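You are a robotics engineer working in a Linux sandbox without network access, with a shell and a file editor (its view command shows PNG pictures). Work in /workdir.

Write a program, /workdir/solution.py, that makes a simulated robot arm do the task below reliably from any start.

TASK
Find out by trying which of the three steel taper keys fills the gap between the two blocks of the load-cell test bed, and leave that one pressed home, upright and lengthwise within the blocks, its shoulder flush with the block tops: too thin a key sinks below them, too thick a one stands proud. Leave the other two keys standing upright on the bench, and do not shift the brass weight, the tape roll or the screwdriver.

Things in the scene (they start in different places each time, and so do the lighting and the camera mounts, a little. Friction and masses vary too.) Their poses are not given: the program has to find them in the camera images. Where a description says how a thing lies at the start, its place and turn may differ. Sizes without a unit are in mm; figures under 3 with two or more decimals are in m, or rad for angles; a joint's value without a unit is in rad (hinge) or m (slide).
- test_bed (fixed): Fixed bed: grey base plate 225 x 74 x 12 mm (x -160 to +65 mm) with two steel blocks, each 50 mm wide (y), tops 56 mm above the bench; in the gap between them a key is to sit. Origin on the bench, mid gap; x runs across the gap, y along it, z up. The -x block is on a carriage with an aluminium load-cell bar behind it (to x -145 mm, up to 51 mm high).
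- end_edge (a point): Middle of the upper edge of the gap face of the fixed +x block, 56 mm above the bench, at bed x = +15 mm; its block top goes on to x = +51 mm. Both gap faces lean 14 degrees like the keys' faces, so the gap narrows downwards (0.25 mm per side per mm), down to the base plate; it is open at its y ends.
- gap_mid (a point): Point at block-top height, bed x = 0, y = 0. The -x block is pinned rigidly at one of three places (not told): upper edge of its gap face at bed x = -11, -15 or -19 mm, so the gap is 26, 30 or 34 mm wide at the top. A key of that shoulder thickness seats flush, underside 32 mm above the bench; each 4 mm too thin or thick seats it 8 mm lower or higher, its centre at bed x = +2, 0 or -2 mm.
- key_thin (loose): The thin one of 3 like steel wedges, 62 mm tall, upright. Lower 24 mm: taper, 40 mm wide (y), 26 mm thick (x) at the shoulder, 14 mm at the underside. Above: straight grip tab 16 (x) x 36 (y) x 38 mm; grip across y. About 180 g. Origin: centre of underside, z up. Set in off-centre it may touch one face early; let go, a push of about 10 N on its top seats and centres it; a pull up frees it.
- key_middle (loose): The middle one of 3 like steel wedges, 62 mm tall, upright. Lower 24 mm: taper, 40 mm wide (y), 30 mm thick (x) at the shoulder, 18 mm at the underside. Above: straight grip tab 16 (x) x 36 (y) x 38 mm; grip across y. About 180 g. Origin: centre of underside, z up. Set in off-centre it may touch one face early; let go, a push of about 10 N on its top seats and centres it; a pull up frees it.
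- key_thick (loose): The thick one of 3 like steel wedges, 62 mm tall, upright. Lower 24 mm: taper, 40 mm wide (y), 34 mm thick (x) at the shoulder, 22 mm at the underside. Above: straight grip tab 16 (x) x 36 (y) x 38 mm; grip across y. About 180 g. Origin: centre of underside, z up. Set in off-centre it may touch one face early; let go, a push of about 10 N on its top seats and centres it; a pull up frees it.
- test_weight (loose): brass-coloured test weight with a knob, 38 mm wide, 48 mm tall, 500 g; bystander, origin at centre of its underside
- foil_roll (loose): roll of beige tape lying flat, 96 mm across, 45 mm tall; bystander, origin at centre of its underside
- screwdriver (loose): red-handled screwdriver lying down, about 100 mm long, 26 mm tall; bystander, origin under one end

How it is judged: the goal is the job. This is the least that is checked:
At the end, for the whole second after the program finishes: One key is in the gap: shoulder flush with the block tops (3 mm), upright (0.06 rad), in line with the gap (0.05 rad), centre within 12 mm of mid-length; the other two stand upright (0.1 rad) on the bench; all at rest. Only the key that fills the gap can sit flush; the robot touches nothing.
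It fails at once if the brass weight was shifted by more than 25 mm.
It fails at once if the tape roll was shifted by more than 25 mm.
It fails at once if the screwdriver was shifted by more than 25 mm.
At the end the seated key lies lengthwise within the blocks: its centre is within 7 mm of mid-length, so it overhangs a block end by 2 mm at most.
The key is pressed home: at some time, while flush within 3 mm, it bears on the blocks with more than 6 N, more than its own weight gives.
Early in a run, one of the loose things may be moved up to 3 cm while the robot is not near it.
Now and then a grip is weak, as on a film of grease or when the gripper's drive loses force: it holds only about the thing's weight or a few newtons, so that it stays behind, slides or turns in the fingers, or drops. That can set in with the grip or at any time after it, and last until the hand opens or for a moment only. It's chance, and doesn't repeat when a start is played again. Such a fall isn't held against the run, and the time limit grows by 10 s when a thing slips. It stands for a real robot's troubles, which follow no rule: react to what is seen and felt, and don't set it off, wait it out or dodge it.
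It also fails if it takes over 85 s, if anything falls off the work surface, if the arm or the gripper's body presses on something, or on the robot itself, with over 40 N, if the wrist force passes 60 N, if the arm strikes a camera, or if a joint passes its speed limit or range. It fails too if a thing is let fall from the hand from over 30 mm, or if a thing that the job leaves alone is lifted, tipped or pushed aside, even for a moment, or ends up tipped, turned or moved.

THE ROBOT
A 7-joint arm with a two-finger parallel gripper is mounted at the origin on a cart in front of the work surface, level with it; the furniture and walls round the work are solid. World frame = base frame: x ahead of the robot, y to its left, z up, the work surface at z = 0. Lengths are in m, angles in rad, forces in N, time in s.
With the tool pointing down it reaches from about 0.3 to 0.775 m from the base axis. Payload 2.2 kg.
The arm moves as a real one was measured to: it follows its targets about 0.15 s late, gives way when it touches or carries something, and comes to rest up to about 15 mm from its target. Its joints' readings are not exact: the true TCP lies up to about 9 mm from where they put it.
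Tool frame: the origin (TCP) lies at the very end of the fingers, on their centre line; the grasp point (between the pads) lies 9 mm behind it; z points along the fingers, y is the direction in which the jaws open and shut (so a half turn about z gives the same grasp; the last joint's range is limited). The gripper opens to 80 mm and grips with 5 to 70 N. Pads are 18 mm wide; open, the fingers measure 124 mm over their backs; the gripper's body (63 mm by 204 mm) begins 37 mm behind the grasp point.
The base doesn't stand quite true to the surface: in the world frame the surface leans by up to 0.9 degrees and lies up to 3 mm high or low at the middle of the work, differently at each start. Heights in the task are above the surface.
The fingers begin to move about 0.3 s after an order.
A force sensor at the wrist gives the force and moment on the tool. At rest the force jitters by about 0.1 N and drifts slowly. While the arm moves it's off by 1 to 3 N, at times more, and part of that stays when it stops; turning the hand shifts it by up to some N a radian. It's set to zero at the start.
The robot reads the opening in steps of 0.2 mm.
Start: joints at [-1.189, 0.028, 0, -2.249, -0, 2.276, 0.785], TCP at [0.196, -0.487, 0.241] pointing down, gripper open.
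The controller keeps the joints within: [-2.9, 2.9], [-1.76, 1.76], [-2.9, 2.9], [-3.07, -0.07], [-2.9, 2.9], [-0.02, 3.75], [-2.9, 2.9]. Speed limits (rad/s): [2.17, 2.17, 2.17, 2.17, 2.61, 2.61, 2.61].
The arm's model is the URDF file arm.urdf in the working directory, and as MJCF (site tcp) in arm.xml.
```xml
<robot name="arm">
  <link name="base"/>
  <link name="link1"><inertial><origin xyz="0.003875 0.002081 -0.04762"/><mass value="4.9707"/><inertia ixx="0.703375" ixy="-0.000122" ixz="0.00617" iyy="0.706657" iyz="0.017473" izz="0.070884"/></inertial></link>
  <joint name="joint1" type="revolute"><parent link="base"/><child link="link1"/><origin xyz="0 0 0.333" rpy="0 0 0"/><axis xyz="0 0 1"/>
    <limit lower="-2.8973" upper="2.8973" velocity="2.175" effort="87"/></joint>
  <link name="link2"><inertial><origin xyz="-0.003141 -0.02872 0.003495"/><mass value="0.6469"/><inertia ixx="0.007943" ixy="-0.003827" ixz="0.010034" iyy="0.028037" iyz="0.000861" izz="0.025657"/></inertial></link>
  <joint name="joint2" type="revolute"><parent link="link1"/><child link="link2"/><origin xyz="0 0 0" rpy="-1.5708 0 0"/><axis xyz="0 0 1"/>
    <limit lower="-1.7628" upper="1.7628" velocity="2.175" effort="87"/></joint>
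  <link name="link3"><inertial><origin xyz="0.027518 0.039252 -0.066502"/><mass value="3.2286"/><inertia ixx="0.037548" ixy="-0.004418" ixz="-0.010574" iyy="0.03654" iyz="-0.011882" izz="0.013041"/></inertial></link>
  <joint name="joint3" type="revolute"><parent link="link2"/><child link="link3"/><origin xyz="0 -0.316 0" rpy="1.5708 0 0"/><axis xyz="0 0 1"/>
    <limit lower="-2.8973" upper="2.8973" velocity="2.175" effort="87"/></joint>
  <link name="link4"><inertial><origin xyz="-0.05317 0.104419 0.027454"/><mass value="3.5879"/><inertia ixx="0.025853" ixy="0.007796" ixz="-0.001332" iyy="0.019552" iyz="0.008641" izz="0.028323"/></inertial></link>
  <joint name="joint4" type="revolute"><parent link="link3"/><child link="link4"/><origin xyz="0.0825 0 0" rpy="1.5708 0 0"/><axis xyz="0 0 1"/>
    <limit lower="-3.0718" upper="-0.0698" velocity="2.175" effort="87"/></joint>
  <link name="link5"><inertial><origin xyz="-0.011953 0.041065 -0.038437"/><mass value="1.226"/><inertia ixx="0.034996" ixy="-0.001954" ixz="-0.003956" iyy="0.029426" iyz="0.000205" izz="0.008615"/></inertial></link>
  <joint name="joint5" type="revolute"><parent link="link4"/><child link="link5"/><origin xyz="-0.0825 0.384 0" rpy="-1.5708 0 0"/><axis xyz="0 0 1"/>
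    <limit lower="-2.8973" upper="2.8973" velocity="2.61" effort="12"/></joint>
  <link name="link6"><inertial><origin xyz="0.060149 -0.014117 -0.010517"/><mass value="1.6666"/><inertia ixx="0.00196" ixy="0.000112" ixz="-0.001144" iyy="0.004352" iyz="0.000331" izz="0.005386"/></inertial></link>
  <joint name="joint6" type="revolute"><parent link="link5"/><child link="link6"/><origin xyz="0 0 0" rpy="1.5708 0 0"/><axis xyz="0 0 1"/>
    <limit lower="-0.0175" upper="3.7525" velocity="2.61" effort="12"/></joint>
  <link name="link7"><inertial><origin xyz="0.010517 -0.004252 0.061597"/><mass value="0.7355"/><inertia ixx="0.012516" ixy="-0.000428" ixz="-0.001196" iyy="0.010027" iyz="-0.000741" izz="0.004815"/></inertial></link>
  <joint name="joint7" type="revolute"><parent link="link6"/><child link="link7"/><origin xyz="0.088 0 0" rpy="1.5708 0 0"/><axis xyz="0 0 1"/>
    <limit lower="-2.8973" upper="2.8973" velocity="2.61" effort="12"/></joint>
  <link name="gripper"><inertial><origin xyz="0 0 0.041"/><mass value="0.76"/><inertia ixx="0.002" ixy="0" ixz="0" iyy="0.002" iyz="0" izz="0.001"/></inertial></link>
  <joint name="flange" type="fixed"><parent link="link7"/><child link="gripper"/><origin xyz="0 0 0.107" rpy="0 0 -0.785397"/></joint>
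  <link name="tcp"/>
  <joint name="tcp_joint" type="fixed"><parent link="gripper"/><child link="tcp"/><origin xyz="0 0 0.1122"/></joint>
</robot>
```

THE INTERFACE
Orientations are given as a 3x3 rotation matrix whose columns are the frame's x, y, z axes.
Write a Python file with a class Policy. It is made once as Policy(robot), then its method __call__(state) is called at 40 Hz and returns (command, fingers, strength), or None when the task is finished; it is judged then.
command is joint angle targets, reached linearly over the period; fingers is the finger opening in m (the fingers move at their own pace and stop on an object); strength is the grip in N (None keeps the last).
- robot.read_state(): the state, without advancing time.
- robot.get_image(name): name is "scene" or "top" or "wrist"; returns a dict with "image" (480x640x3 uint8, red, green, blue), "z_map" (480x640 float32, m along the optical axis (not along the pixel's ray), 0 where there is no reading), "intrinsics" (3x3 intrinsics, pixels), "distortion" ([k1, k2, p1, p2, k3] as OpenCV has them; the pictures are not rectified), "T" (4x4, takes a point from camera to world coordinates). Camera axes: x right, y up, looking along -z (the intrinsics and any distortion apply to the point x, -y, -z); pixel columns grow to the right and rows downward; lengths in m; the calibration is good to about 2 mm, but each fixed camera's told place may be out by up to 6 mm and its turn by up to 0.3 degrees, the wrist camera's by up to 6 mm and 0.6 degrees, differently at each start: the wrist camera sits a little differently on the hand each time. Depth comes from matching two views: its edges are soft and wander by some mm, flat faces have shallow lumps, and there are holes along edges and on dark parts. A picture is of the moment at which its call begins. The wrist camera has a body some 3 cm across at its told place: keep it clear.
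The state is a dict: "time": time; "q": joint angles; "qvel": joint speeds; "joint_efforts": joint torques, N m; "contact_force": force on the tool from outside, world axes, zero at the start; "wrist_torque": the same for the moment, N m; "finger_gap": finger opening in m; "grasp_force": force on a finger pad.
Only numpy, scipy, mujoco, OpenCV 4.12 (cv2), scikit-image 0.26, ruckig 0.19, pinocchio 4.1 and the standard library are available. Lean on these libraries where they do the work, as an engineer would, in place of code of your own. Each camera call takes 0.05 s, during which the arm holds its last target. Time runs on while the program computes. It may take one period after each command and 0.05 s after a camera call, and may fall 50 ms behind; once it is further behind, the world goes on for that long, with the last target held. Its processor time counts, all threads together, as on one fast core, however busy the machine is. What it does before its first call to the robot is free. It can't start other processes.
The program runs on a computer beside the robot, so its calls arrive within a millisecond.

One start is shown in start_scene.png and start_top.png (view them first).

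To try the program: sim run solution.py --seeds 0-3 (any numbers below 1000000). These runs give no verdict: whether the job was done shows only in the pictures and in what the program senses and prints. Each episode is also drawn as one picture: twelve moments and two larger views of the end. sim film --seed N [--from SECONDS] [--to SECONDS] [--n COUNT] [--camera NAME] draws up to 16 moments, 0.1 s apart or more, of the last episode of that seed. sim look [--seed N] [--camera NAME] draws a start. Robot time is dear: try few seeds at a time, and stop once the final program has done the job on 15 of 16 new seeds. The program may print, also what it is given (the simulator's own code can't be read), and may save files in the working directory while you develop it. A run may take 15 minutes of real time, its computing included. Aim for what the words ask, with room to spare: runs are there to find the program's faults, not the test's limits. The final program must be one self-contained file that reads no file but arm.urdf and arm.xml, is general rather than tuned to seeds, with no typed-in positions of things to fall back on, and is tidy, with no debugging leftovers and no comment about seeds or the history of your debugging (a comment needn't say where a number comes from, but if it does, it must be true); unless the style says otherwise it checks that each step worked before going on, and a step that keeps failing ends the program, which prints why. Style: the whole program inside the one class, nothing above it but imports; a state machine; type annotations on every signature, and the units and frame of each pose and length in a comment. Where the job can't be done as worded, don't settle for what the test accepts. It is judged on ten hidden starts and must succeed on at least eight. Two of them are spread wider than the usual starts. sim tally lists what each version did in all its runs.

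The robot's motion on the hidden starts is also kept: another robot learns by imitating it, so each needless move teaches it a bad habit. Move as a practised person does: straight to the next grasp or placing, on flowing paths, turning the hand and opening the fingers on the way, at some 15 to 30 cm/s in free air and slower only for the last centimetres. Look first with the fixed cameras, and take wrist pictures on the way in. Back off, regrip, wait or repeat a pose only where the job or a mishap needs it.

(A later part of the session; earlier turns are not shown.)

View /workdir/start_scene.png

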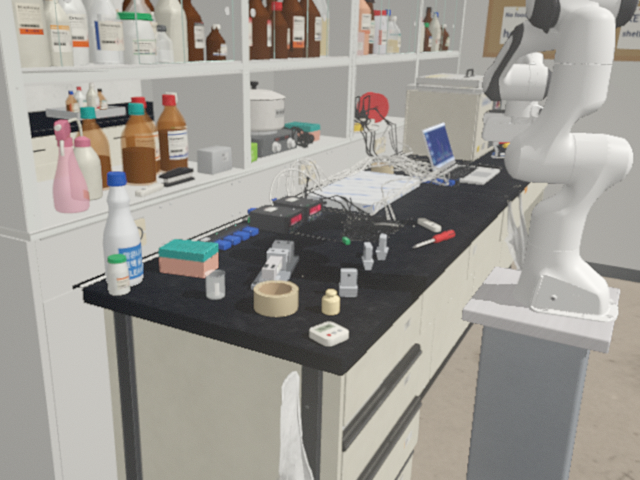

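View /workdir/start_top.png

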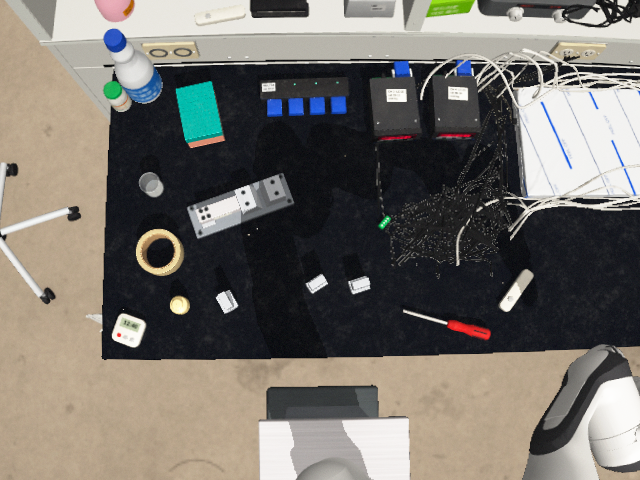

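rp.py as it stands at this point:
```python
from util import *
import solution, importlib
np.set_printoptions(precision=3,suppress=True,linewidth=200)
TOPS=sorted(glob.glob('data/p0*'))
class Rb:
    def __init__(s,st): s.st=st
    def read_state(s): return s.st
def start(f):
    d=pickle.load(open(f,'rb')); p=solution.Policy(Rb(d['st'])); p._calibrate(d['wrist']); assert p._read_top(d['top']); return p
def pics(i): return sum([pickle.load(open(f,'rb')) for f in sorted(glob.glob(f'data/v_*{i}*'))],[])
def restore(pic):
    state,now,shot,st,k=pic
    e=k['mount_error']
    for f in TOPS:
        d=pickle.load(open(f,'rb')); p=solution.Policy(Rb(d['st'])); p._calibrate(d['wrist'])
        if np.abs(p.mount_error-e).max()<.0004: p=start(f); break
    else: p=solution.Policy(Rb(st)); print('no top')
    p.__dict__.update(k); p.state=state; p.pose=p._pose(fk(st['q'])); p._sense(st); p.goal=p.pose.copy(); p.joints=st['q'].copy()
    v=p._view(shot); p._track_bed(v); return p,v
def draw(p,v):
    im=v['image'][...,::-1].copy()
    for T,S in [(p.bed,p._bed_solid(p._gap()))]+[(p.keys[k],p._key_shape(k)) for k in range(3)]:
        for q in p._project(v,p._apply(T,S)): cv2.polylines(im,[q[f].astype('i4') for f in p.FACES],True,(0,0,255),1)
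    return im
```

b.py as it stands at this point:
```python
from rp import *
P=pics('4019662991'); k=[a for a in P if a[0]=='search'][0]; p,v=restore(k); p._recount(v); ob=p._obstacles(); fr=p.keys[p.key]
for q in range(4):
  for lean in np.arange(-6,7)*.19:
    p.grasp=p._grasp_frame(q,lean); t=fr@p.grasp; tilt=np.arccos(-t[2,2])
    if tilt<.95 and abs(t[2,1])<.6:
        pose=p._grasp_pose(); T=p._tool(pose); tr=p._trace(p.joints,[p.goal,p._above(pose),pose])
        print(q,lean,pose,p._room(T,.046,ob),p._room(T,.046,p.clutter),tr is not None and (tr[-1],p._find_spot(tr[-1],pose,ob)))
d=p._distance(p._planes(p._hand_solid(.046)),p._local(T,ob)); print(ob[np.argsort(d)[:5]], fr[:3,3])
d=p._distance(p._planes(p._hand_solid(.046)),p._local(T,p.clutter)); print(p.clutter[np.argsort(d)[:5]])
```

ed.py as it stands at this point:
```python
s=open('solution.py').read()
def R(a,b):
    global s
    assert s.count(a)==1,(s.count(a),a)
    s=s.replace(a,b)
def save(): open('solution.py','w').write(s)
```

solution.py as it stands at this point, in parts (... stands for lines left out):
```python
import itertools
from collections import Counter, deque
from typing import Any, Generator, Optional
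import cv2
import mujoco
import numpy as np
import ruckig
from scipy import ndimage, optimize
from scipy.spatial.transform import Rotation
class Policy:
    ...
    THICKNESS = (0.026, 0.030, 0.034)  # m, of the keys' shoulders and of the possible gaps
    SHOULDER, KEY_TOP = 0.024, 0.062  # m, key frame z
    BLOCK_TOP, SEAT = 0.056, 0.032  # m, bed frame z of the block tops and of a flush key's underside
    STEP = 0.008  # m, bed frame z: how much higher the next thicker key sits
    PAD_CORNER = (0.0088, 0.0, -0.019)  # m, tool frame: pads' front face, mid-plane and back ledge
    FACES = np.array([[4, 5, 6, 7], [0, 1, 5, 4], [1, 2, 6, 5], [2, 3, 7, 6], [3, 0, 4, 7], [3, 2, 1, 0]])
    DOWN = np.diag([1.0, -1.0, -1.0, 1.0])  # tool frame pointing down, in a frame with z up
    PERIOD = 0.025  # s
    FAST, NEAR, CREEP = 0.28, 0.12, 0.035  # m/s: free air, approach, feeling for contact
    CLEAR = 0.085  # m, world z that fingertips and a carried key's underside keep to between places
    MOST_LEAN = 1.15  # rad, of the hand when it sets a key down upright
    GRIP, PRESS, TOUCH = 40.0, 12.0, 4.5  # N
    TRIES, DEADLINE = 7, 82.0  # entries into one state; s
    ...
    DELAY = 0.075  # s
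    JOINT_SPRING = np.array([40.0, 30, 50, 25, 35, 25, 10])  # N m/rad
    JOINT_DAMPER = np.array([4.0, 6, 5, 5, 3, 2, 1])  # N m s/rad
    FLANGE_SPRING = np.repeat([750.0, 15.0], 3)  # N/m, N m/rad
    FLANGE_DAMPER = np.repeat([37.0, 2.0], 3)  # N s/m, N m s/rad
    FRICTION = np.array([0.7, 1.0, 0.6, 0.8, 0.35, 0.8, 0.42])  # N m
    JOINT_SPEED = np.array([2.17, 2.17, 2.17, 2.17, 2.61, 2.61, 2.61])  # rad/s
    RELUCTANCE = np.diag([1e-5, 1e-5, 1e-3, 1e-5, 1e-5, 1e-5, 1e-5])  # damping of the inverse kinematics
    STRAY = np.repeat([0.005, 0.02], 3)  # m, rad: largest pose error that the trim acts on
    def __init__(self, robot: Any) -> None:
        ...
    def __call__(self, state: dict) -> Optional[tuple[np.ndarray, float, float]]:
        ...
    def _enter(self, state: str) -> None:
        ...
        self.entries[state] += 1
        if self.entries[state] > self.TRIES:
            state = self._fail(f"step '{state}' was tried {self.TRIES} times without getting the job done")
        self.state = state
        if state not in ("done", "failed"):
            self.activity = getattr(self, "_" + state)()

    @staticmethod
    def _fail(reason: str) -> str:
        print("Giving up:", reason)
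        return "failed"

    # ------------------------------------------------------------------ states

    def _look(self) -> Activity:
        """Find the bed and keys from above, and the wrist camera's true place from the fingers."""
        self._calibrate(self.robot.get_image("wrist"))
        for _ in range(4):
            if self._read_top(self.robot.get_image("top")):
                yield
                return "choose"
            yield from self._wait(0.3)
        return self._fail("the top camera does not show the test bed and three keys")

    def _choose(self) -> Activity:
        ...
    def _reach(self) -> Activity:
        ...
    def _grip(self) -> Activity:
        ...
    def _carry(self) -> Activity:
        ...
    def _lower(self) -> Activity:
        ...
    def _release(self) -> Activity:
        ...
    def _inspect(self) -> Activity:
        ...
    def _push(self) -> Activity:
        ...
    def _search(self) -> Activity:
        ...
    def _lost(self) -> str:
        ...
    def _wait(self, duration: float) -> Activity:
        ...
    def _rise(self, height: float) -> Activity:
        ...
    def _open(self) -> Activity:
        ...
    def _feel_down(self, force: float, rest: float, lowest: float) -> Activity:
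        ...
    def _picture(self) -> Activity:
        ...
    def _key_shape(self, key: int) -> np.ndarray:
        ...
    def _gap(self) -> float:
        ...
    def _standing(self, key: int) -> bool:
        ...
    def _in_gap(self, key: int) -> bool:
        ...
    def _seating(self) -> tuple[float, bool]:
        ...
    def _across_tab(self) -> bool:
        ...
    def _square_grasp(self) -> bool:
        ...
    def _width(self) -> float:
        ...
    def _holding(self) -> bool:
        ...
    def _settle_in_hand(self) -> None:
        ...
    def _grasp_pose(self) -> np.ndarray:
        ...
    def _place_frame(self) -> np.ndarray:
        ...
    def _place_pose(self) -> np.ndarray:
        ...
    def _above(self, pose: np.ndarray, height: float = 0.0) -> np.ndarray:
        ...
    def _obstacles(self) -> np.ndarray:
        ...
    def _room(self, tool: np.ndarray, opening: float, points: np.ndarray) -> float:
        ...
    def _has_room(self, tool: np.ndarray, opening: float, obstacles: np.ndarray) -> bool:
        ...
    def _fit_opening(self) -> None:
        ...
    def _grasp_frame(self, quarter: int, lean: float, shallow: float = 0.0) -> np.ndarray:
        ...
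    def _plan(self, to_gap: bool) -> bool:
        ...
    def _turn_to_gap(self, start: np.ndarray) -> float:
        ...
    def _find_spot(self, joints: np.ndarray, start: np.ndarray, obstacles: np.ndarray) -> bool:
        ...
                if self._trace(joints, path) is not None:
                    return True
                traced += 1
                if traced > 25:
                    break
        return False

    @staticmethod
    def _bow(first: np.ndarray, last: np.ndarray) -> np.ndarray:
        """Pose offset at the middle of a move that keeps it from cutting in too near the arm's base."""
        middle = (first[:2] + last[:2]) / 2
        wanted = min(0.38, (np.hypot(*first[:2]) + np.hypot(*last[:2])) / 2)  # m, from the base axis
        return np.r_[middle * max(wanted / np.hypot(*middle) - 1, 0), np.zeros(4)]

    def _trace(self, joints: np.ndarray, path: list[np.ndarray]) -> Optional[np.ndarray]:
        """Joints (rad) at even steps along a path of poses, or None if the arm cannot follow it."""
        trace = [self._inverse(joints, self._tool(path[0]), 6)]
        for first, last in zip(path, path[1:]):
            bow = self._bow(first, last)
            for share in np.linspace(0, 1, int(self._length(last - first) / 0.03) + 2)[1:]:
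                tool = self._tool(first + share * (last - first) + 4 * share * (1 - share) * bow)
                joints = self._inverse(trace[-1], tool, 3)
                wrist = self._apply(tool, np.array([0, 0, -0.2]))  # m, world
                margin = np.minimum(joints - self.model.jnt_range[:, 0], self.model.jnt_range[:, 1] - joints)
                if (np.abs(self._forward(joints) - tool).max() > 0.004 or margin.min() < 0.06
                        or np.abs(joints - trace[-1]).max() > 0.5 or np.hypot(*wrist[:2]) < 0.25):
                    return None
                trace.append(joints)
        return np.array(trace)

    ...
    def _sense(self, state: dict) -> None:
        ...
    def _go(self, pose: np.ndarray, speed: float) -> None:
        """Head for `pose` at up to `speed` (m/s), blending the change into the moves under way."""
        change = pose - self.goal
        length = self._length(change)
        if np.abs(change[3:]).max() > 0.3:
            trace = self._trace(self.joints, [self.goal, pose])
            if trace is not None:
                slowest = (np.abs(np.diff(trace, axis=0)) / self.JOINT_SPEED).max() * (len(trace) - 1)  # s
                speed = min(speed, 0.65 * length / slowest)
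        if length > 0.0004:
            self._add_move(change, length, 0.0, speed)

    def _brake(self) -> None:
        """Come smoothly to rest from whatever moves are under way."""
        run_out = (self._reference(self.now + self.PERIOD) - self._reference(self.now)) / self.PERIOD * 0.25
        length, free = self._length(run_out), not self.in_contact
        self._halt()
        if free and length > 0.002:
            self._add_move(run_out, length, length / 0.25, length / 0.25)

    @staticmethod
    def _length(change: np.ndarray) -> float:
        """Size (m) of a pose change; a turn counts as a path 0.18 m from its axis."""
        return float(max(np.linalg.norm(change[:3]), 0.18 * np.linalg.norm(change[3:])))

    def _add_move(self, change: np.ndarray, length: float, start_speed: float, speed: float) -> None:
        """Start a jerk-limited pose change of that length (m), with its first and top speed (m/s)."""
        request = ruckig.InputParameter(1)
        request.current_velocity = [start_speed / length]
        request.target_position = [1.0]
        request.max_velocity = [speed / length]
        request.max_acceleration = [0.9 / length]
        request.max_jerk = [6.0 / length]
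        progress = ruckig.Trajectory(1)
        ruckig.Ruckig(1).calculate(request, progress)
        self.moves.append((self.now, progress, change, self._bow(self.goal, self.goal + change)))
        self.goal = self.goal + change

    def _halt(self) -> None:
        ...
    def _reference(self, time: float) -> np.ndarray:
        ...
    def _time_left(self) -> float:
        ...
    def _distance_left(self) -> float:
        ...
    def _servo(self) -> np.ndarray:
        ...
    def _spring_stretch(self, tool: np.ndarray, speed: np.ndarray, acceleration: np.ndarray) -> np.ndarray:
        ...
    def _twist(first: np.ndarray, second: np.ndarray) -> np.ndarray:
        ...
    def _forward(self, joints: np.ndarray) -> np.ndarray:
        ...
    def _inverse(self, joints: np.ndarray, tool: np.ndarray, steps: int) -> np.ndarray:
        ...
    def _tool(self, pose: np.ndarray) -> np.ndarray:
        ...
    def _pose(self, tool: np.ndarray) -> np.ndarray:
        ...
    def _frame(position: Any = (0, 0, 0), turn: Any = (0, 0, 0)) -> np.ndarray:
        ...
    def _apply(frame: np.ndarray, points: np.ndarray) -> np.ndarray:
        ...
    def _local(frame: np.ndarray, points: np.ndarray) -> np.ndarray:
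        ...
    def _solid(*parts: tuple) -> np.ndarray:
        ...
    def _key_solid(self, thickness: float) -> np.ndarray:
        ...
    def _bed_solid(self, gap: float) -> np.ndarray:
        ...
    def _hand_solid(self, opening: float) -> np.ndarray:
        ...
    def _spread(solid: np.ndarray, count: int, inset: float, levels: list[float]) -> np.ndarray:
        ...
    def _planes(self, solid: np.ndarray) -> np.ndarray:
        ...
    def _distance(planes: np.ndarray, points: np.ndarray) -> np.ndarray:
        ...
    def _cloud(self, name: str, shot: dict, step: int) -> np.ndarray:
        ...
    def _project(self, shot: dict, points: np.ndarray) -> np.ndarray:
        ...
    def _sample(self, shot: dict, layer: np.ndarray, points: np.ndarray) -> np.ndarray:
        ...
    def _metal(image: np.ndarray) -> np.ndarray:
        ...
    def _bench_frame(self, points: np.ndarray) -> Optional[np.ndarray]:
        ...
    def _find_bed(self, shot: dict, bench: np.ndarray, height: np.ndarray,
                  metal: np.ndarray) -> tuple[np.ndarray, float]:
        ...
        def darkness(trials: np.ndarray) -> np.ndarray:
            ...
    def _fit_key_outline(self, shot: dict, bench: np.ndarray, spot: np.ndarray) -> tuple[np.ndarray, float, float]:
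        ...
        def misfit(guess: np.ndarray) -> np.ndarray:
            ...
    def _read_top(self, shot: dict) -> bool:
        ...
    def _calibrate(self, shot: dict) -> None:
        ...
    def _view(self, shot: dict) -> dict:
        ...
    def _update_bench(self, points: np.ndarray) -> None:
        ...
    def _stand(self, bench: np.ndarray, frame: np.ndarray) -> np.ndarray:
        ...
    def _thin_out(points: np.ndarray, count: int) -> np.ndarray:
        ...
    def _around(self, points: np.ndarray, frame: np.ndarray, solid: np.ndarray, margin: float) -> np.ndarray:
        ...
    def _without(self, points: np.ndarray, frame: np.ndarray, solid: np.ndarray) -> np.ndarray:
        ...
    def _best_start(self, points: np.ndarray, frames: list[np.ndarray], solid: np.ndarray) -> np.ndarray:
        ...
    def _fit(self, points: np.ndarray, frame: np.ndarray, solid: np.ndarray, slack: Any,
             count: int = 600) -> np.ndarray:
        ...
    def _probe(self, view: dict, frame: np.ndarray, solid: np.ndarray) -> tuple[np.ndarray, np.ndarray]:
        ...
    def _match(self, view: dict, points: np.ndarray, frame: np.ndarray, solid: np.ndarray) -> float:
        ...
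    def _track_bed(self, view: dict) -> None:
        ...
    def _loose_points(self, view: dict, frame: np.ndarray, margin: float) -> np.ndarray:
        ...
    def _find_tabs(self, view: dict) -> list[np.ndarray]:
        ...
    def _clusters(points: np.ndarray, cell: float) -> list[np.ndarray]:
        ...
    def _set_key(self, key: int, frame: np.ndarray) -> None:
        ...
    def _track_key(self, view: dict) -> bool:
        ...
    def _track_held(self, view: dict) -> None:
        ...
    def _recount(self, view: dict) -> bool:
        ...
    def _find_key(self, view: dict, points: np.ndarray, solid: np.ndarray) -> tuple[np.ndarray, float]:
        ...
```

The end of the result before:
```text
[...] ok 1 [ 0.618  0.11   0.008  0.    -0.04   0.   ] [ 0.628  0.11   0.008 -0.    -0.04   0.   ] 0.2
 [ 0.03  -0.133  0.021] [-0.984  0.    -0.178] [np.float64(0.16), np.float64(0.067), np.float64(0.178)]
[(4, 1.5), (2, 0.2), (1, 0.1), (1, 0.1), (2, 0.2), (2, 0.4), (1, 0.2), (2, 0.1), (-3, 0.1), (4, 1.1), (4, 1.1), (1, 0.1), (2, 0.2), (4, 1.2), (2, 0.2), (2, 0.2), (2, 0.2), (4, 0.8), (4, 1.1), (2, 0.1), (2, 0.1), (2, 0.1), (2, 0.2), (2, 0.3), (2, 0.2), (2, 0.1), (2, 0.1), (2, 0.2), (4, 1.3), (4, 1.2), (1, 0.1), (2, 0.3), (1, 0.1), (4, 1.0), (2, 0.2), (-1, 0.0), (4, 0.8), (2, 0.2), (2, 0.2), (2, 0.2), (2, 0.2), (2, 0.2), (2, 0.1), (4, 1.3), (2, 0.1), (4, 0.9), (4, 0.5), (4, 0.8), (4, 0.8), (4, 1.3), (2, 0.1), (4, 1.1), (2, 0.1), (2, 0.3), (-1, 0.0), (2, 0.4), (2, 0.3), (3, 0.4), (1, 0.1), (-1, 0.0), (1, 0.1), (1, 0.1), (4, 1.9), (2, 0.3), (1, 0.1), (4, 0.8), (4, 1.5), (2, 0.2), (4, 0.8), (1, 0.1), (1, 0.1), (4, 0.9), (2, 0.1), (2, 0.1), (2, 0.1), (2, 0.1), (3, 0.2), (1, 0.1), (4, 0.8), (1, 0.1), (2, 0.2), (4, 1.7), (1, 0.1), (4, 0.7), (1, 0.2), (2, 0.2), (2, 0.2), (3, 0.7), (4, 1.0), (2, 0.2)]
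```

```bash
cd /workdir; cat > b.py <<'E'
from rp import *
p=start(TOPS[0])
# which aslant directions are kinematically fine
for pitch in (.61,-1.14):
  print(pitch)
  for r in (.4,.45,.5,.55,.6,.65):
    row=[]
    for yaw in np.arange(-4,8)*np.pi/6:
        g=np.array([r,0,.14,yaw,0,0]); j=p._trace(p.joints,[p.goal,g])
        t=j is not None and p._trace(j[-1],[g,g+[0,0,0,0,pitch,0],g+[0,0,-.1,0,pitch,0]])
        row.append('--' if t is False else 'xx' if t is None else '%.1f/%.2f'%(t[-1][5],np.abs(np.diff(t,axis=0)).max()))
    print(r,' '.join(f'{a:8s}' for a in row))
E
timeout 100 python b.py
```

```text
0.61
0.4 --       2.4/0.30 2.3/0.22 2.1/0.19 2.1/0.21 2.1/0.19 2.3/0.22 2.4/0.30 2.6/0.38 xx       xx       --      
0.45 --       2.4/0.29 2.2/0.21 2.1/0.19 2.0/0.21 2.1/0.19 2.2/0.21 2.4/0.29 2.6/0.36 xx       xx       --      
0.5 --       2.4/0.27 2.1/0.20 2.0/0.19 1.9/0.22 2.0/0.19 2.1/0.20 2.4/0.27 2.6/0.34 xx       xx       --      
0.55 --       2.3/0.25 2.1/0.19 1.9/0.20 1.8/0.22 1.9/0.20 2.1/0.18 2.3/0.25 2.6/0.31 xx       3.7/0.26 --      
0.6 --       2.3/0.23 2.0/0.17 1.7/0.21 1.7/0.23 1.7/0.21 2.0/0.17 2.3/0.23 2.6/0.29 xx       3.6/0.25 --      
0.65 --       2.2/0.21 1.9/0.16 1.6/0.25 1.4/0.34 1.6/0.25 1.9/0.16 2.2/0.21 2.5/0.27 2.9/0.49 3.5/0.25 --      
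-1.14
0.4 --       xx       xx       xx       xx       xx       2.0/0.40 1.9/0.32 1.7/0.23 1.5/0.20 1.4/0.22 --      
0.45 --       xx       xx       xx       xx       xx       2.0/0.39 1.9/0.30 1.6/0.22 1.4/0.20 1.3/0.23 --      
0.5 --       xx       xx       xx       xx       xx       2.0/0.36 1.8/0.28 1.6/0.21 1.3/0.21 1.1/0.23 --      
0.55 --       xx       xx       xx       xx       xx       2.1/0.33 1.8/0.26 1.5/0.20 1.1/0.22 xx       --      
0.6 --       xx       xx       xx       xx       xx       2.1/0.30 1.8/0.24 1.4/0.18 xx       xx       --      
0.65 --       xx       xx       xx       xx       xx       2.1/0.29 1.7/0.22 1.2/0.22 xx       xx       --
```

```bash
cd /workdir; python - <<'E'
from ed import *
R("return bool(0.36 < np.hypot(*wrist[:2]) < 0.72 and body","return bool(np.hypot(*tool[:2, 3]) - 0.03 < np.hypot(*wrist[:2]) < 0.72 and body")
R("        wrist = self._apply(tool, np.array([0, 0, -0.2]))  # m, world\n        body","        wrist = self._apply(tool, np.array([0, 0, -0.2]))  # m, world; it cannot lean far towards the base\n        body")
save()
E
OMP_NUM_THREADS=1 timeout 600 python a.py | tail -60
```

```text
3963244884
ok 2 [ 0.554 -0.013  0.016  0.415 -0.05  -0.03 ] [ 0.675 -0.118  0.018  1.049 -0.085 -0.016] 0.07
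ok 2 [ 0.675 -0.118  0.018  1.049 -0.085 -0.016] [ 0.665 -0.108  0.018  1.049 -0.085 -0.016] 0.26
ok 2 [ 0.665 -0.108  0.018  1.049 -0.085 -0.016] [ 0.665 -0.118  0.018  1.049 -0.085 -0.016] 0.29
ok 2 [ 0.665 -0.118  0.018  1.049 -0.085 -0.016] [ 0.665 -0.128  0.018  1.049 -0.085 -0.016] 0.29
4019662991
ok 2 [ 0.468  0.043  0.005  0.03  -0.022 -0.024] [ 0.414 -0.063  0.007  1.049 -0.04  -0.035] 0.09
ok 2 [ 0.405 -0.078  0.01   1.083 -0.799 -0.05 ] [ 0.385 -0.106  0.041  0.998  0.949 -0.06 ] 0.07
Traceback (most recent call last):
  File "/workdir/a.py", line 12, in <module>
    pl=p._place_pose(); p.joints=p._trace(p.joints,[p.goal,p._above(p._grasp_pose()),p._above(pl)])[-1]; p.goal=p._above(pl); p.keys[p.key]=p._place_frame(); p.nearby=p.nearby[:0]
                                 ~~~~~~~~~~~~~~~~~~~~~~~~~~~~~~~~~~~~~~~~~~~~~~~~~~~~~~~~~~~~~~~~~~^^^^
TypeError: 'NoneType' object is not subscriptable
```

```bash
cd /workdir; sed -i 's/p._trace(p.joints,\[p.goal,p._above(p._grasp_pose()),p._above(pl)\])/p._trace(p.joints,[p.goal,p._above(p._grasp_pose()),p._above(p._grasp_pose(),.14),p._above(pl,.14),p._above(pl)])/' a.py
OMP_NUM_THREADS=1 timeout 600 python a.py | tail -50
cat > b.py <<'E'
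from rp import *
P=pics('3963244884'); k=[a for a in P if a[0]=='search'][0]; p,v=restore(k); p._recount(v); p._plan(True)
pl=p._place_pose(); p.joints=p._trace(p.joints,[p.goal,p._above(p._grasp_pose()),p._above(pl)])[-1]; p.goal=p._above(pl); p.keys[p.key]=p._place_frame(); p.nearby=p.nearby[:0]
ob=p._obstacles(); fr=p.keys[p.key]
for q in range(4):
  for lean in np.arange(-6,7)*.19:
    p.grasp=p._grasp_frame(q,lean); t=fr@p.grasp; tilt=np.arccos(-t[2,2])
    if tilt<.95 and abs(t[2,1])<.6:
        pose=p._grasp_pose(); T=p._tool(pose); tr=p._trace(p.joints,[p.goal,p._above(pose),pose])
        print(q,lean,pose,p._has_room(T,.026,ob),p._room(T,.046,ob),p._room(T,.046,p.clutter),tr is not None and (tr[-1],p._find_spot(tr[-1],pose,ob)))
E
python b.py
```

```text
ok 0 [ 0.485 -0.069  0.01   1.047  0.09   0.   ] [ 0.495 -0.079  0.01   1.047  0.09   0.   ] 0.31
ok 0 [ 0.495 -0.079  0.01   1.047  0.09   0.   ] [ 0.505 -0.079  0.01   1.047  0.09   0.   ] 0.3
ok 0 [ 0.505 -0.079  0.01   1.047  0.09   0.   ] [ 0.495 -0.069  0.01   1.047  0.09   0.   ] 0.3
ok 0 [ 0.495 -0.069  0.01   1.047  0.09   0.   ] [ 0.505 -0.079  0.01   1.047  0.09   0.   ] 0.3
 [ 0.006 -0.066  0.021] [ 0.     0.999 -0.049] [np.float64(0.125), np.float64(0.071), np.float64(0.163)]
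Giving up: there is no way for the hand to pick up a key and bring it to its place
FAIL 0 [ 0.631 -0.009  0.036  1.634 -0.155 -1.481]  0.01
 [-0.038 -0.083  0.021] [-0.984  0.    -0.178] [np.float64(0.0), np.float64(0.058), np.float64(0.117)]
ok 2 [0.512 0.067 0.023 1.799 0.09  0.   ] [0.44  0.13  0.023 1.571 0.09  0.   ] 0.08
ok 2 [0.44  0.129 0.01  1.571 0.09  0.   ] [0.44  0.119 0.01  1.571 0.09  0.   ] 0.3
ok 2 [0.44  0.119 0.01  1.571 0.09  0.   ] [0.42  0.129 0.01  1.571 0.09  0.   ] 0.31
ok 2 [ 0.42   0.131  0.013  1.571 -0.86   0.   ] [0.6   0.214 0.039 1.571 0.76  0.   ] 0.08
ok 2 [0.6   0.22  0.042 0.    0.    0.   ] [0.672 0.089 0.074 1.243 0.    0.   ] 0.0
 [ 0.041 -0.165  0.021] [ 0.     0.999 -0.049] [np.float64(0.081), np.float64(0.202), np.float64(0.15)]
ok 0 [ 0.549  0.086  0.006 -1.621  0.04   0.   ] [ 0.6    0.038  0.006 -1.571  0.04   0.   ] 0.3
ok 0 [ 0.6    0.038  0.006 -1.571  0.04   0.   ] [ 0.6    0.048  0.006 -1.571  0.04   0.   ] 0.31
ok 0 [ 0.6    0.048  0.006 -1.571  0.04   0.   ] [ 0.6    0.048  0.006 -1.571  0.04   0.   ] 0.3
ok 0 [ 0.6    0.048  0.006 -1.571  0.04   0.   ] [ 0.6    0.048  0.006 -1.571  0.04   0.   ] 0.31
ok 0 [ 0.6    0.048  0.006 -1.571  0.04   0.   ] [ 0.6    0.048  0.006 -1.571  0.04   0.   ] 0.31
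 [ 0.098 -0.099  0.019] [-0.984  0.    -0.178] [np.float64(0.062), np.float64(0.142), np.float64(0.194)]
ok 0 [ 0.506  0.135  0.006  0.018 -0.04   0.   ] [ 0.63  -0.082  0.006  1.571 -0.04   0.   ] 0.1
ok 0 [ 0.63  -0.082  0.006  1.571 -0.04   0.   ] [ 0.59  -0.032  0.006  1.571 -0.04   0.   ] 0.31
ok 0 [ 0.59  -0.032  0.006  1.571 -0.04   0.   ] [ 0.59  -0.022  0.006  1.571 -0.04   0.   ] 0.3
ok 0 [ 0.59  -0.039  0.009  1.571 -0.8    0.   ] [ 0.58  -0.057  0.041  1.571  0.95   0.   ] 0.07
ok 0 [ 0.58  -0.05   0.042  1.571  0.     0.   ] [0.67  0.181 0.074 1.342 0.    0.   ] 0.0
 [ 0.077 -0.128  0.019] [-0.984  0.    -0.178] [np.float64(0.192), np.float64(0.12), np.float64(0.205)]
ok 2 [0.495 0.132 0.01  0.661 0.09  0.   ] [ 0.485 -0.059  0.01   1.047  0.09   0.   ] 0.06
ok 2 [ 0.485 -0.059  0.01   1.047  0.09   0.   ] [ 0.475 -0.069  0.01   1.047  0.09   0.   ] 0.24
ok 2 [ 0.475 -0.069  0.01   1.047  0.09   0.   ] [ 0.495 -0.079  0.01   1.047  0.09   0.   ] 0.23
ok 2 [ 0.495 -0.079  0.01   1.047  0.09   0.   ] [ 0.485 -0.079  0.01   1.047  0.09   0.   ] 0.25
ok 2 [ 0.485 -0.079  0.01   1.047  0.09   0.   ] [ 0.475 -0.079  0.01   1.047  0.09   0.   ] 0.23
 [-0.094 -0.062  0.021] [ 0.     0.999 -0.049] [np.float64(0.101), np.float64(0.331), np.float64(0.202)]
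ok 2 [ 0.482  0.231  0.006  1.071 -0.04   0.   ] [ 0.45   0.198  0.006  1.571 -0.04   0.   ] 0.07
ok 2 [ 0.45   0.198  0.006  1.571 -0.04   0.   ] [ 0.47   0.198  0.006  1.571 -0.04   0.   ] 0.27
ok 2 [ 0.47   0.198  0.006  1.571 -0.04   0.   ] [ 0.4    0.168  0.006  1.571 -0.04   0.   ] 0.27
ok 2 [ 0.4    0.151  0.009  1.571 -0.8    0.   ] [0.57  0.143 0.041 1.571 0.95  0.   ] 0.07
ok 2 [0.57  0.15  0.042 1.571 0.    0.   ] [0.659 0.033 0.074 1.407 0.    0.   ] 0.0
 [-0.187 -0.2    0.019] [-0.984  0.    -0.178] [np.float64(0.187), np.float64(0.245), np.float64(0.127)]
ok 1 [ 0.623  0.053  0.021  0.784 -0.04   0.   ] [ 0.61  -0.032  0.021  1.571 -0.04   0.   ] 0.08
ok 1 [ 0.61  -0.032  0.008  1.571 -0.04   0.   ] [ 0.61  -0.022  0.008  1.571 -0.04   0.   ] 0.32
ok 1 [ 0.61  -0.039  0.009  1.571 -0.8    0.   ] [0.56  0.173 0.041 1.571 0.95  0.   ] 0.08
ok 1 [0.56  0.18  0.042 1.571 0.    0.   ] [0.709 0.088 0.074 1.251 0.    0.   ] 0.0
 [ 0.039 -0.061  0.021] [-0.984  0.    -0.178] [np.float64(0.187), np.float64(0.136), np.float64(0.249)]
ok 1 [ 0.618  0.076  0.023 -0.802 -0.09  -0.   ] [ 0.605 -0.018  0.023 -1.047 -0.09  -0.   ] 0.08
ok 1 [ 0.605 -0.018  0.023 -1.047 -0.09  -0.   ] [ 0.605 -0.028  0.023 -1.047 -0.09  -0.   ] 0.31
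ok 1 [ 0.605 -0.028  0.01  -1.047  0.1   -0.   ] [ 0.605 -0.038  0.01  -1.047  0.1   -0.   ] 0.31
ok 1 [ 0.605 -0.038  0.013  2.094 -0.86   0.   ] [0.583 0.205 0.039 2.094 0.76  0.   ] 0.22
ok 1 [0.58  0.21  0.042 0.524 0.    0.   ] [0.709 0.088 0.074 1.251 0.    0.   ] 0.0
 [ 0.02  -0.117  0.021] [ 0.     0.999 -0.049] [np.float64(0.174), np.float64(0.106), np.float64(0.189)]
[(2, 0.2), (2, 0.2), (2, 0.2), (1, 0.1), (2, 0.2), (2, 0.2), (1, 0.1), (3, 0.4), (2, 0.1), (4, 1.2), (4, 1.2), (1, 0.1), (2, 0.2), (4, 1.3), (2, 0.2), (2, 0.2), (2, 0.2), (3, 0.5), (2, 0.2), (2, 0.2), (2, 0.2), (2, 0.2), (2, 0.2), (2, 0.3), (2, 0.2), (2, 0.2), (2, 0.2), (2, 0.2), (2, 0.3), (4, 1.4), (1, 0.1), (4, 1.4), (2, 0.2), (3, 0.5), (2, 0.2), (-1, 0.0), (2, 0.2), (2, 0.2), (2, 0.2), (2, 0.2), (2, 0.2), (2, 0.2), (2, 0.2), (4, 1.4), (2, 0.2), (4, 1.1), (4, 1.0), (3, 0.4), (2, 0.2), (4, 1.4), (2, 0.2), (1, 0.3), (2, 0.2), (2, 0.4), (-1, 0.0), (4, 1.3), (2, 0.2), (2, 0.2), (4, 1.3), (-1, 0.0), (1, 0.1), (2, 0.2), (2, 0.2), (2, 0.2), (1, 0.1), (4, 0.8), (4, 1.5), (2, 0.2), (4, 0.8), (1, 0.1), (1, 0.1), (2, 0.2), (2, 0.1), (2, 0.1), (2, 0.1), (2, 0.1), (4, 1.0), (2, 0.1), (2, 0.2), (2, 0.2), (2, 0.2), (2, 0.2), (1, 0.1), (4, 0.7), (1, 0.2), (2, 0.2), (3, 0.5), (4, 0.9), (2, 0.2), (2, 0.2)]
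1 -1.1400000000000001 [ 0.674 -0.12   0.019 -2.086  0.465  0.018] True 0.02 0.01572423297763395 (array([-0.239,  0.821,  0.   , -1.686,  0.795,  2.503,  1.986]), False)
1 -0.95 [ 0.675 -0.119  0.02  -2.082  0.655  0.021] False 0.02 0.008192161690557524 (array([-0.282,  0.839,  0.001, -1.667,  1.042,  2.393,  1.76 ]), False)
1 -0.76 [ 0.675 -0.118  0.021 -2.076  0.844  0.025] False 0.02 0.001917288896207986 (array([-0.332,  0.872,  0.001, -1.64 ,  1.221,  2.249,  1.595]), False)
3 0.76 [ 0.675 -0.118  0.021  1.066 -0.844 -0.025] False 0.02 0.0019172888962080206 (array([-0.336,  0.872,  0.006, -1.641,  1.217,  2.252, -1.545]), True)
3 0.95 [ 0.675 -0.119  0.02   1.06  -0.655 -0.021] False 0.02 0.008192161690557566 (array([-0.286,  0.839,  0.006, -1.667,  1.037,  2.396, -1.38 ]), True)
3 1.1400000000000001 [ 0.674 -0.12   0.019  1.056 -0.465 -0.018] True 0.02 0.015724232977633923 (array([-0.244,  0.821,  0.006, -1.686,  0.79 ,  2.505, -1.153]), False)
```

```bash
cd /workdir; python - <<'E'
import ed
from ed import R,save
def between(a,b,new):
    i=ed.s.index(a); j=ed.s.index(b,i); ed.s=ed.s[:i]+new+ed.s[j:]
between('        change = pose - self.goal\n','    def _brake','''        start, joints = self.now, self.joints
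        for first, last in self._legs([self.goal, pose]):
            length, top_speed = self._length(last - first), speed
            trace = self._trace(joints, [first, last]) if np.abs(last - first)[3:].max() > 0.3 else None
            if trace is not None:
                quickest = (np.abs(np.diff(trace, axis=0)) / self.JOINT_SPEED).max() * (len(trace) - 1)  # s
                joints, top_speed = trace[-1], min(speed, 0.65 * length / quickest)
            if length > 0.0004:
                start += self._add_move(start, last - first, 0.0, top_speed) - 0.4

''')
R("self._add_move(run_out, length, length / 0.25, length / 0.25)","self._add_move(self.now, run_out, length / 0.25, length / 0.25)")
R('''    def _add_move(self, change: np.ndarray, length: float, start_speed: float, speed: float) -> None:
        """Start a jerk-limited pose change of that length (m), with its first and top speed (m/s)."""
''','''    def _add_move(self, start: float, change: np.ndarray, start_speed: float, speed: float) -> float:
        """Add a jerk-limited pose change from `start` (s), with its first and top speed (m/s); returns its time (s)."""
        length = self._length(change)
''')
R("self.moves.append((self.now, progress,","self.moves.append((max(start, self.now), progress,")
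R("        self.goal = self.goal + change\n","        self.goal = self.goal + change\n        return progress.duration\n")
R("        for first, last in zip(path, path[1:]):\n            bow","        for first, last in self._legs(path):\n            bow")
R('''    def _trace(self''','''    @staticmethod
    def _legs(path: list[np.ndarray]) -> list[tuple[np.ndarray, np.ndarray]]:
        """First and last pose of each move along a path; the hand makes its big turns upright, not aslant."""
        poses = path[:1]
        for first, last in zip(path, path[1:]):
            if abs(last[3] - first[3]) > 0.8:
                poses += [np.r_[pose[:4], 0, 0] for pose in (first, last) if np.abs(pose[4:]).max() > 0.5]
            poses.append(last)
        return list(zip(poses, poses[1:]))

    def _trace(self''')
save()
E
OMP_NUM_THREADS=1 timeout 600 python a.py | tail -30
```

```text
ok 0 [ 0.505 -0.079  0.01   1.047  0.09   0.   ] [ 0.495 -0.069  0.01   1.047  0.09   0.   ] 0.31
ok 0 [ 0.495 -0.069  0.01   1.047  0.09   0.   ] [ 0.505 -0.079  0.01   1.047  0.09   0.   ] 0.31
 [ 0.006 -0.066  0.021] [ 0.     0.999 -0.049] [np.float64(0.125), np.float64(0.071), np.float64(0.163)]
Giving up: there is no way for the hand to pick up a key and bring it to its place
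FAIL 0 [ 0.631 -0.009  0.036  1.634 -0.155 -1.481]  0.01
 [-0.038 -0.083  0.021] [-0.984  0.    -0.178] [np.float64(0.0), np.float64(0.058), np.float64(0.117)]
ok 2 [0.512 0.067 0.023 1.799 0.09  0.   ] [0.44  0.13  0.023 1.571 0.09  0.   ] 0.09
ok 2 [0.44  0.129 0.01  1.571 0.09  0.   ] [0.44  0.119 0.01  1.571 0.09  0.   ] 0.32
ok 2 [0.44  0.119 0.01  1.571 0.09  0.   ] [0.42  0.129 0.01  1.571 0.09  0.   ] 0.35
ok 2 [ 0.42   0.131  0.013  1.571 -0.86   0.   ] [0.6   0.214 0.039 1.571 0.76  0.   ] 0.08
ok 2 [0.6   0.22  0.042 0.    0.    0.   ] [0.672 0.089 0.074 1.243 0.    0.   ] 0.0
 [ 0.041 -0.165  0.021] [ 0.     0.999 -0.049] [np.float64(0.081), np.float64(0.202), np.float64(0.15)]
ok 0 [ 0.506  0.135  0.006  0.018 -0.04   0.   ] [ 0.63  -0.082  0.006  1.571 -0.04   0.   ] 0.1
ok 0 [ 0.63  -0.082  0.006  1.571 -0.04   0.   ] [ 0.59  -0.032  0.006  1.571 -0.04   0.   ] 0.32
ok 0 [ 0.59  -0.032  0.006  1.571 -0.04   0.   ] [ 0.59  -0.022  0.006  1.571 -0.04   0.   ] 0.32
ok 0 [ 0.59  -0.039  0.009  1.571 -0.8    0.   ] [ 0.58  -0.057  0.041  1.571  0.95   0.   ] 0.08
ok 0 [ 0.58  -0.05   0.042  1.571  0.     0.   ] [0.67  0.181 0.074 1.342 0.    0.   ] 0.0
 [ 0.077 -0.128  0.019] [-0.984  0.    -0.178] [np.float64(0.192), np.float64(0.12), np.float64(0.205)]
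ok 1 [ 0.623  0.053  0.021  0.784 -0.04   0.   ] [ 0.61  -0.032  0.021  1.571 -0.04   0.   ] 0.09
ok 1 [ 0.61  -0.032  0.008  1.571 -0.04   0.   ] [ 0.61  -0.022  0.008  1.571 -0.04   0.   ] 0.33
ok 1 [ 0.61  -0.039  0.009  1.571 -0.8    0.   ] [0.56  0.173 0.041 1.571 0.95  0.   ] 0.08
ok 1 [0.56  0.18  0.042 1.571 0.    0.   ] [0.709 0.088 0.074 1.251 0.    0.   ] 0.0
 [ 0.039 -0.061  0.021] [-0.984  0.    -0.178] [np.float64(0.187), np.float64(0.136), np.float64(0.249)]
ok 1 [ 0.618  0.076  0.023 -0.802 -0.09  -0.   ] [ 0.605 -0.018  0.023 -1.047 -0.09  -0.   ] 0.08
ok 1 [ 0.605 -0.018  0.023 -1.047 -0.09  -0.   ] [ 0.605 -0.028  0.023 -1.047 -0.09  -0.   ] 0.32
ok 1 [ 0.605 -0.028  0.01  -1.047  0.1   -0.   ] [ 0.605 -0.038  0.01  -1.047  0.1   -0.   ] 0.31
ok 1 [ 0.605 -0.038  0.013  2.094 -0.86   0.   ] [0.583 0.205 0.039 2.094 0.76  0.   ] 0.22
ok 1 [0.58  0.21  0.042 0.524 0.    0.   ] [0.709 0.088 0.074 1.251 0.    0.   ] 0.0
 [ 0.02  -0.117  0.021] [ 0.     0.999 -0.049] [np.float64(0.174), np.float64(0.106), np.float64(0.189)]
[(2, 0.3), (2, 0.2), (2, 0.2), (1, 0.1), (2, 0.2), (2, 0.2), (1, 0.1), (3, 0.4), (2, 0.1), (4, 1.2), (4, 1.2), (1, 0.1), (2, 0.2), (2, 0.2), (2, 0.2), (2, 0.2), (2, 0.2), (2, 0.2), (2, 0.2), (2, 0.2), (2, 0.2), (2, 0.2), (2, 0.2), (2, 0.3), (2, 0.2), (2, 0.2), (2, 0.2), (2, 0.2), (2, 0.3), (2, 0.4), (1, 0.1), (2, 0.2), (2, 0.2), (3, 0.5), (2, 0.4), (-1, 0.0), (2, 0.2), (2, 0.2), (2, 0.2), (2, 0.2), (2, 0.2), (3, 0.5), (2, 0.2), (4, 1.5), (2, 0.2), (4, 1.1), (4, 1.0), (4, 1.3), (2, 0.2), (2, 0.5), (2, 0.2), (1, 0.3), (2, 0.2), (2, 0.4), (-1, 0.0), (4, 1.4), (2, 0.2), (2, 0.2), (4, 1.4), (-1, 0.0), (1, 0.1), (2, 0.2), (2, 0.2), (2, 0.2), (1, 0.1), (4, 0.9), (2, 0.4), (2, 0.2), (4, 0.8), (1, 0.1), (1, 0.1), (2, 0.2), (2, 0.2), (2, 0.1), (2, 0.2), (2, 0.1), (2, 0.3), (2, 0.1), (2, 0.3), (2, 0.2), (2, 0.2), (2, 0.2), (1, 0.1), (2, 0.2), (1, 0.2), (2, 0.2), (3, 0.5), (4, 0.9), (2, 0.2), (2, 0.2)]
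```

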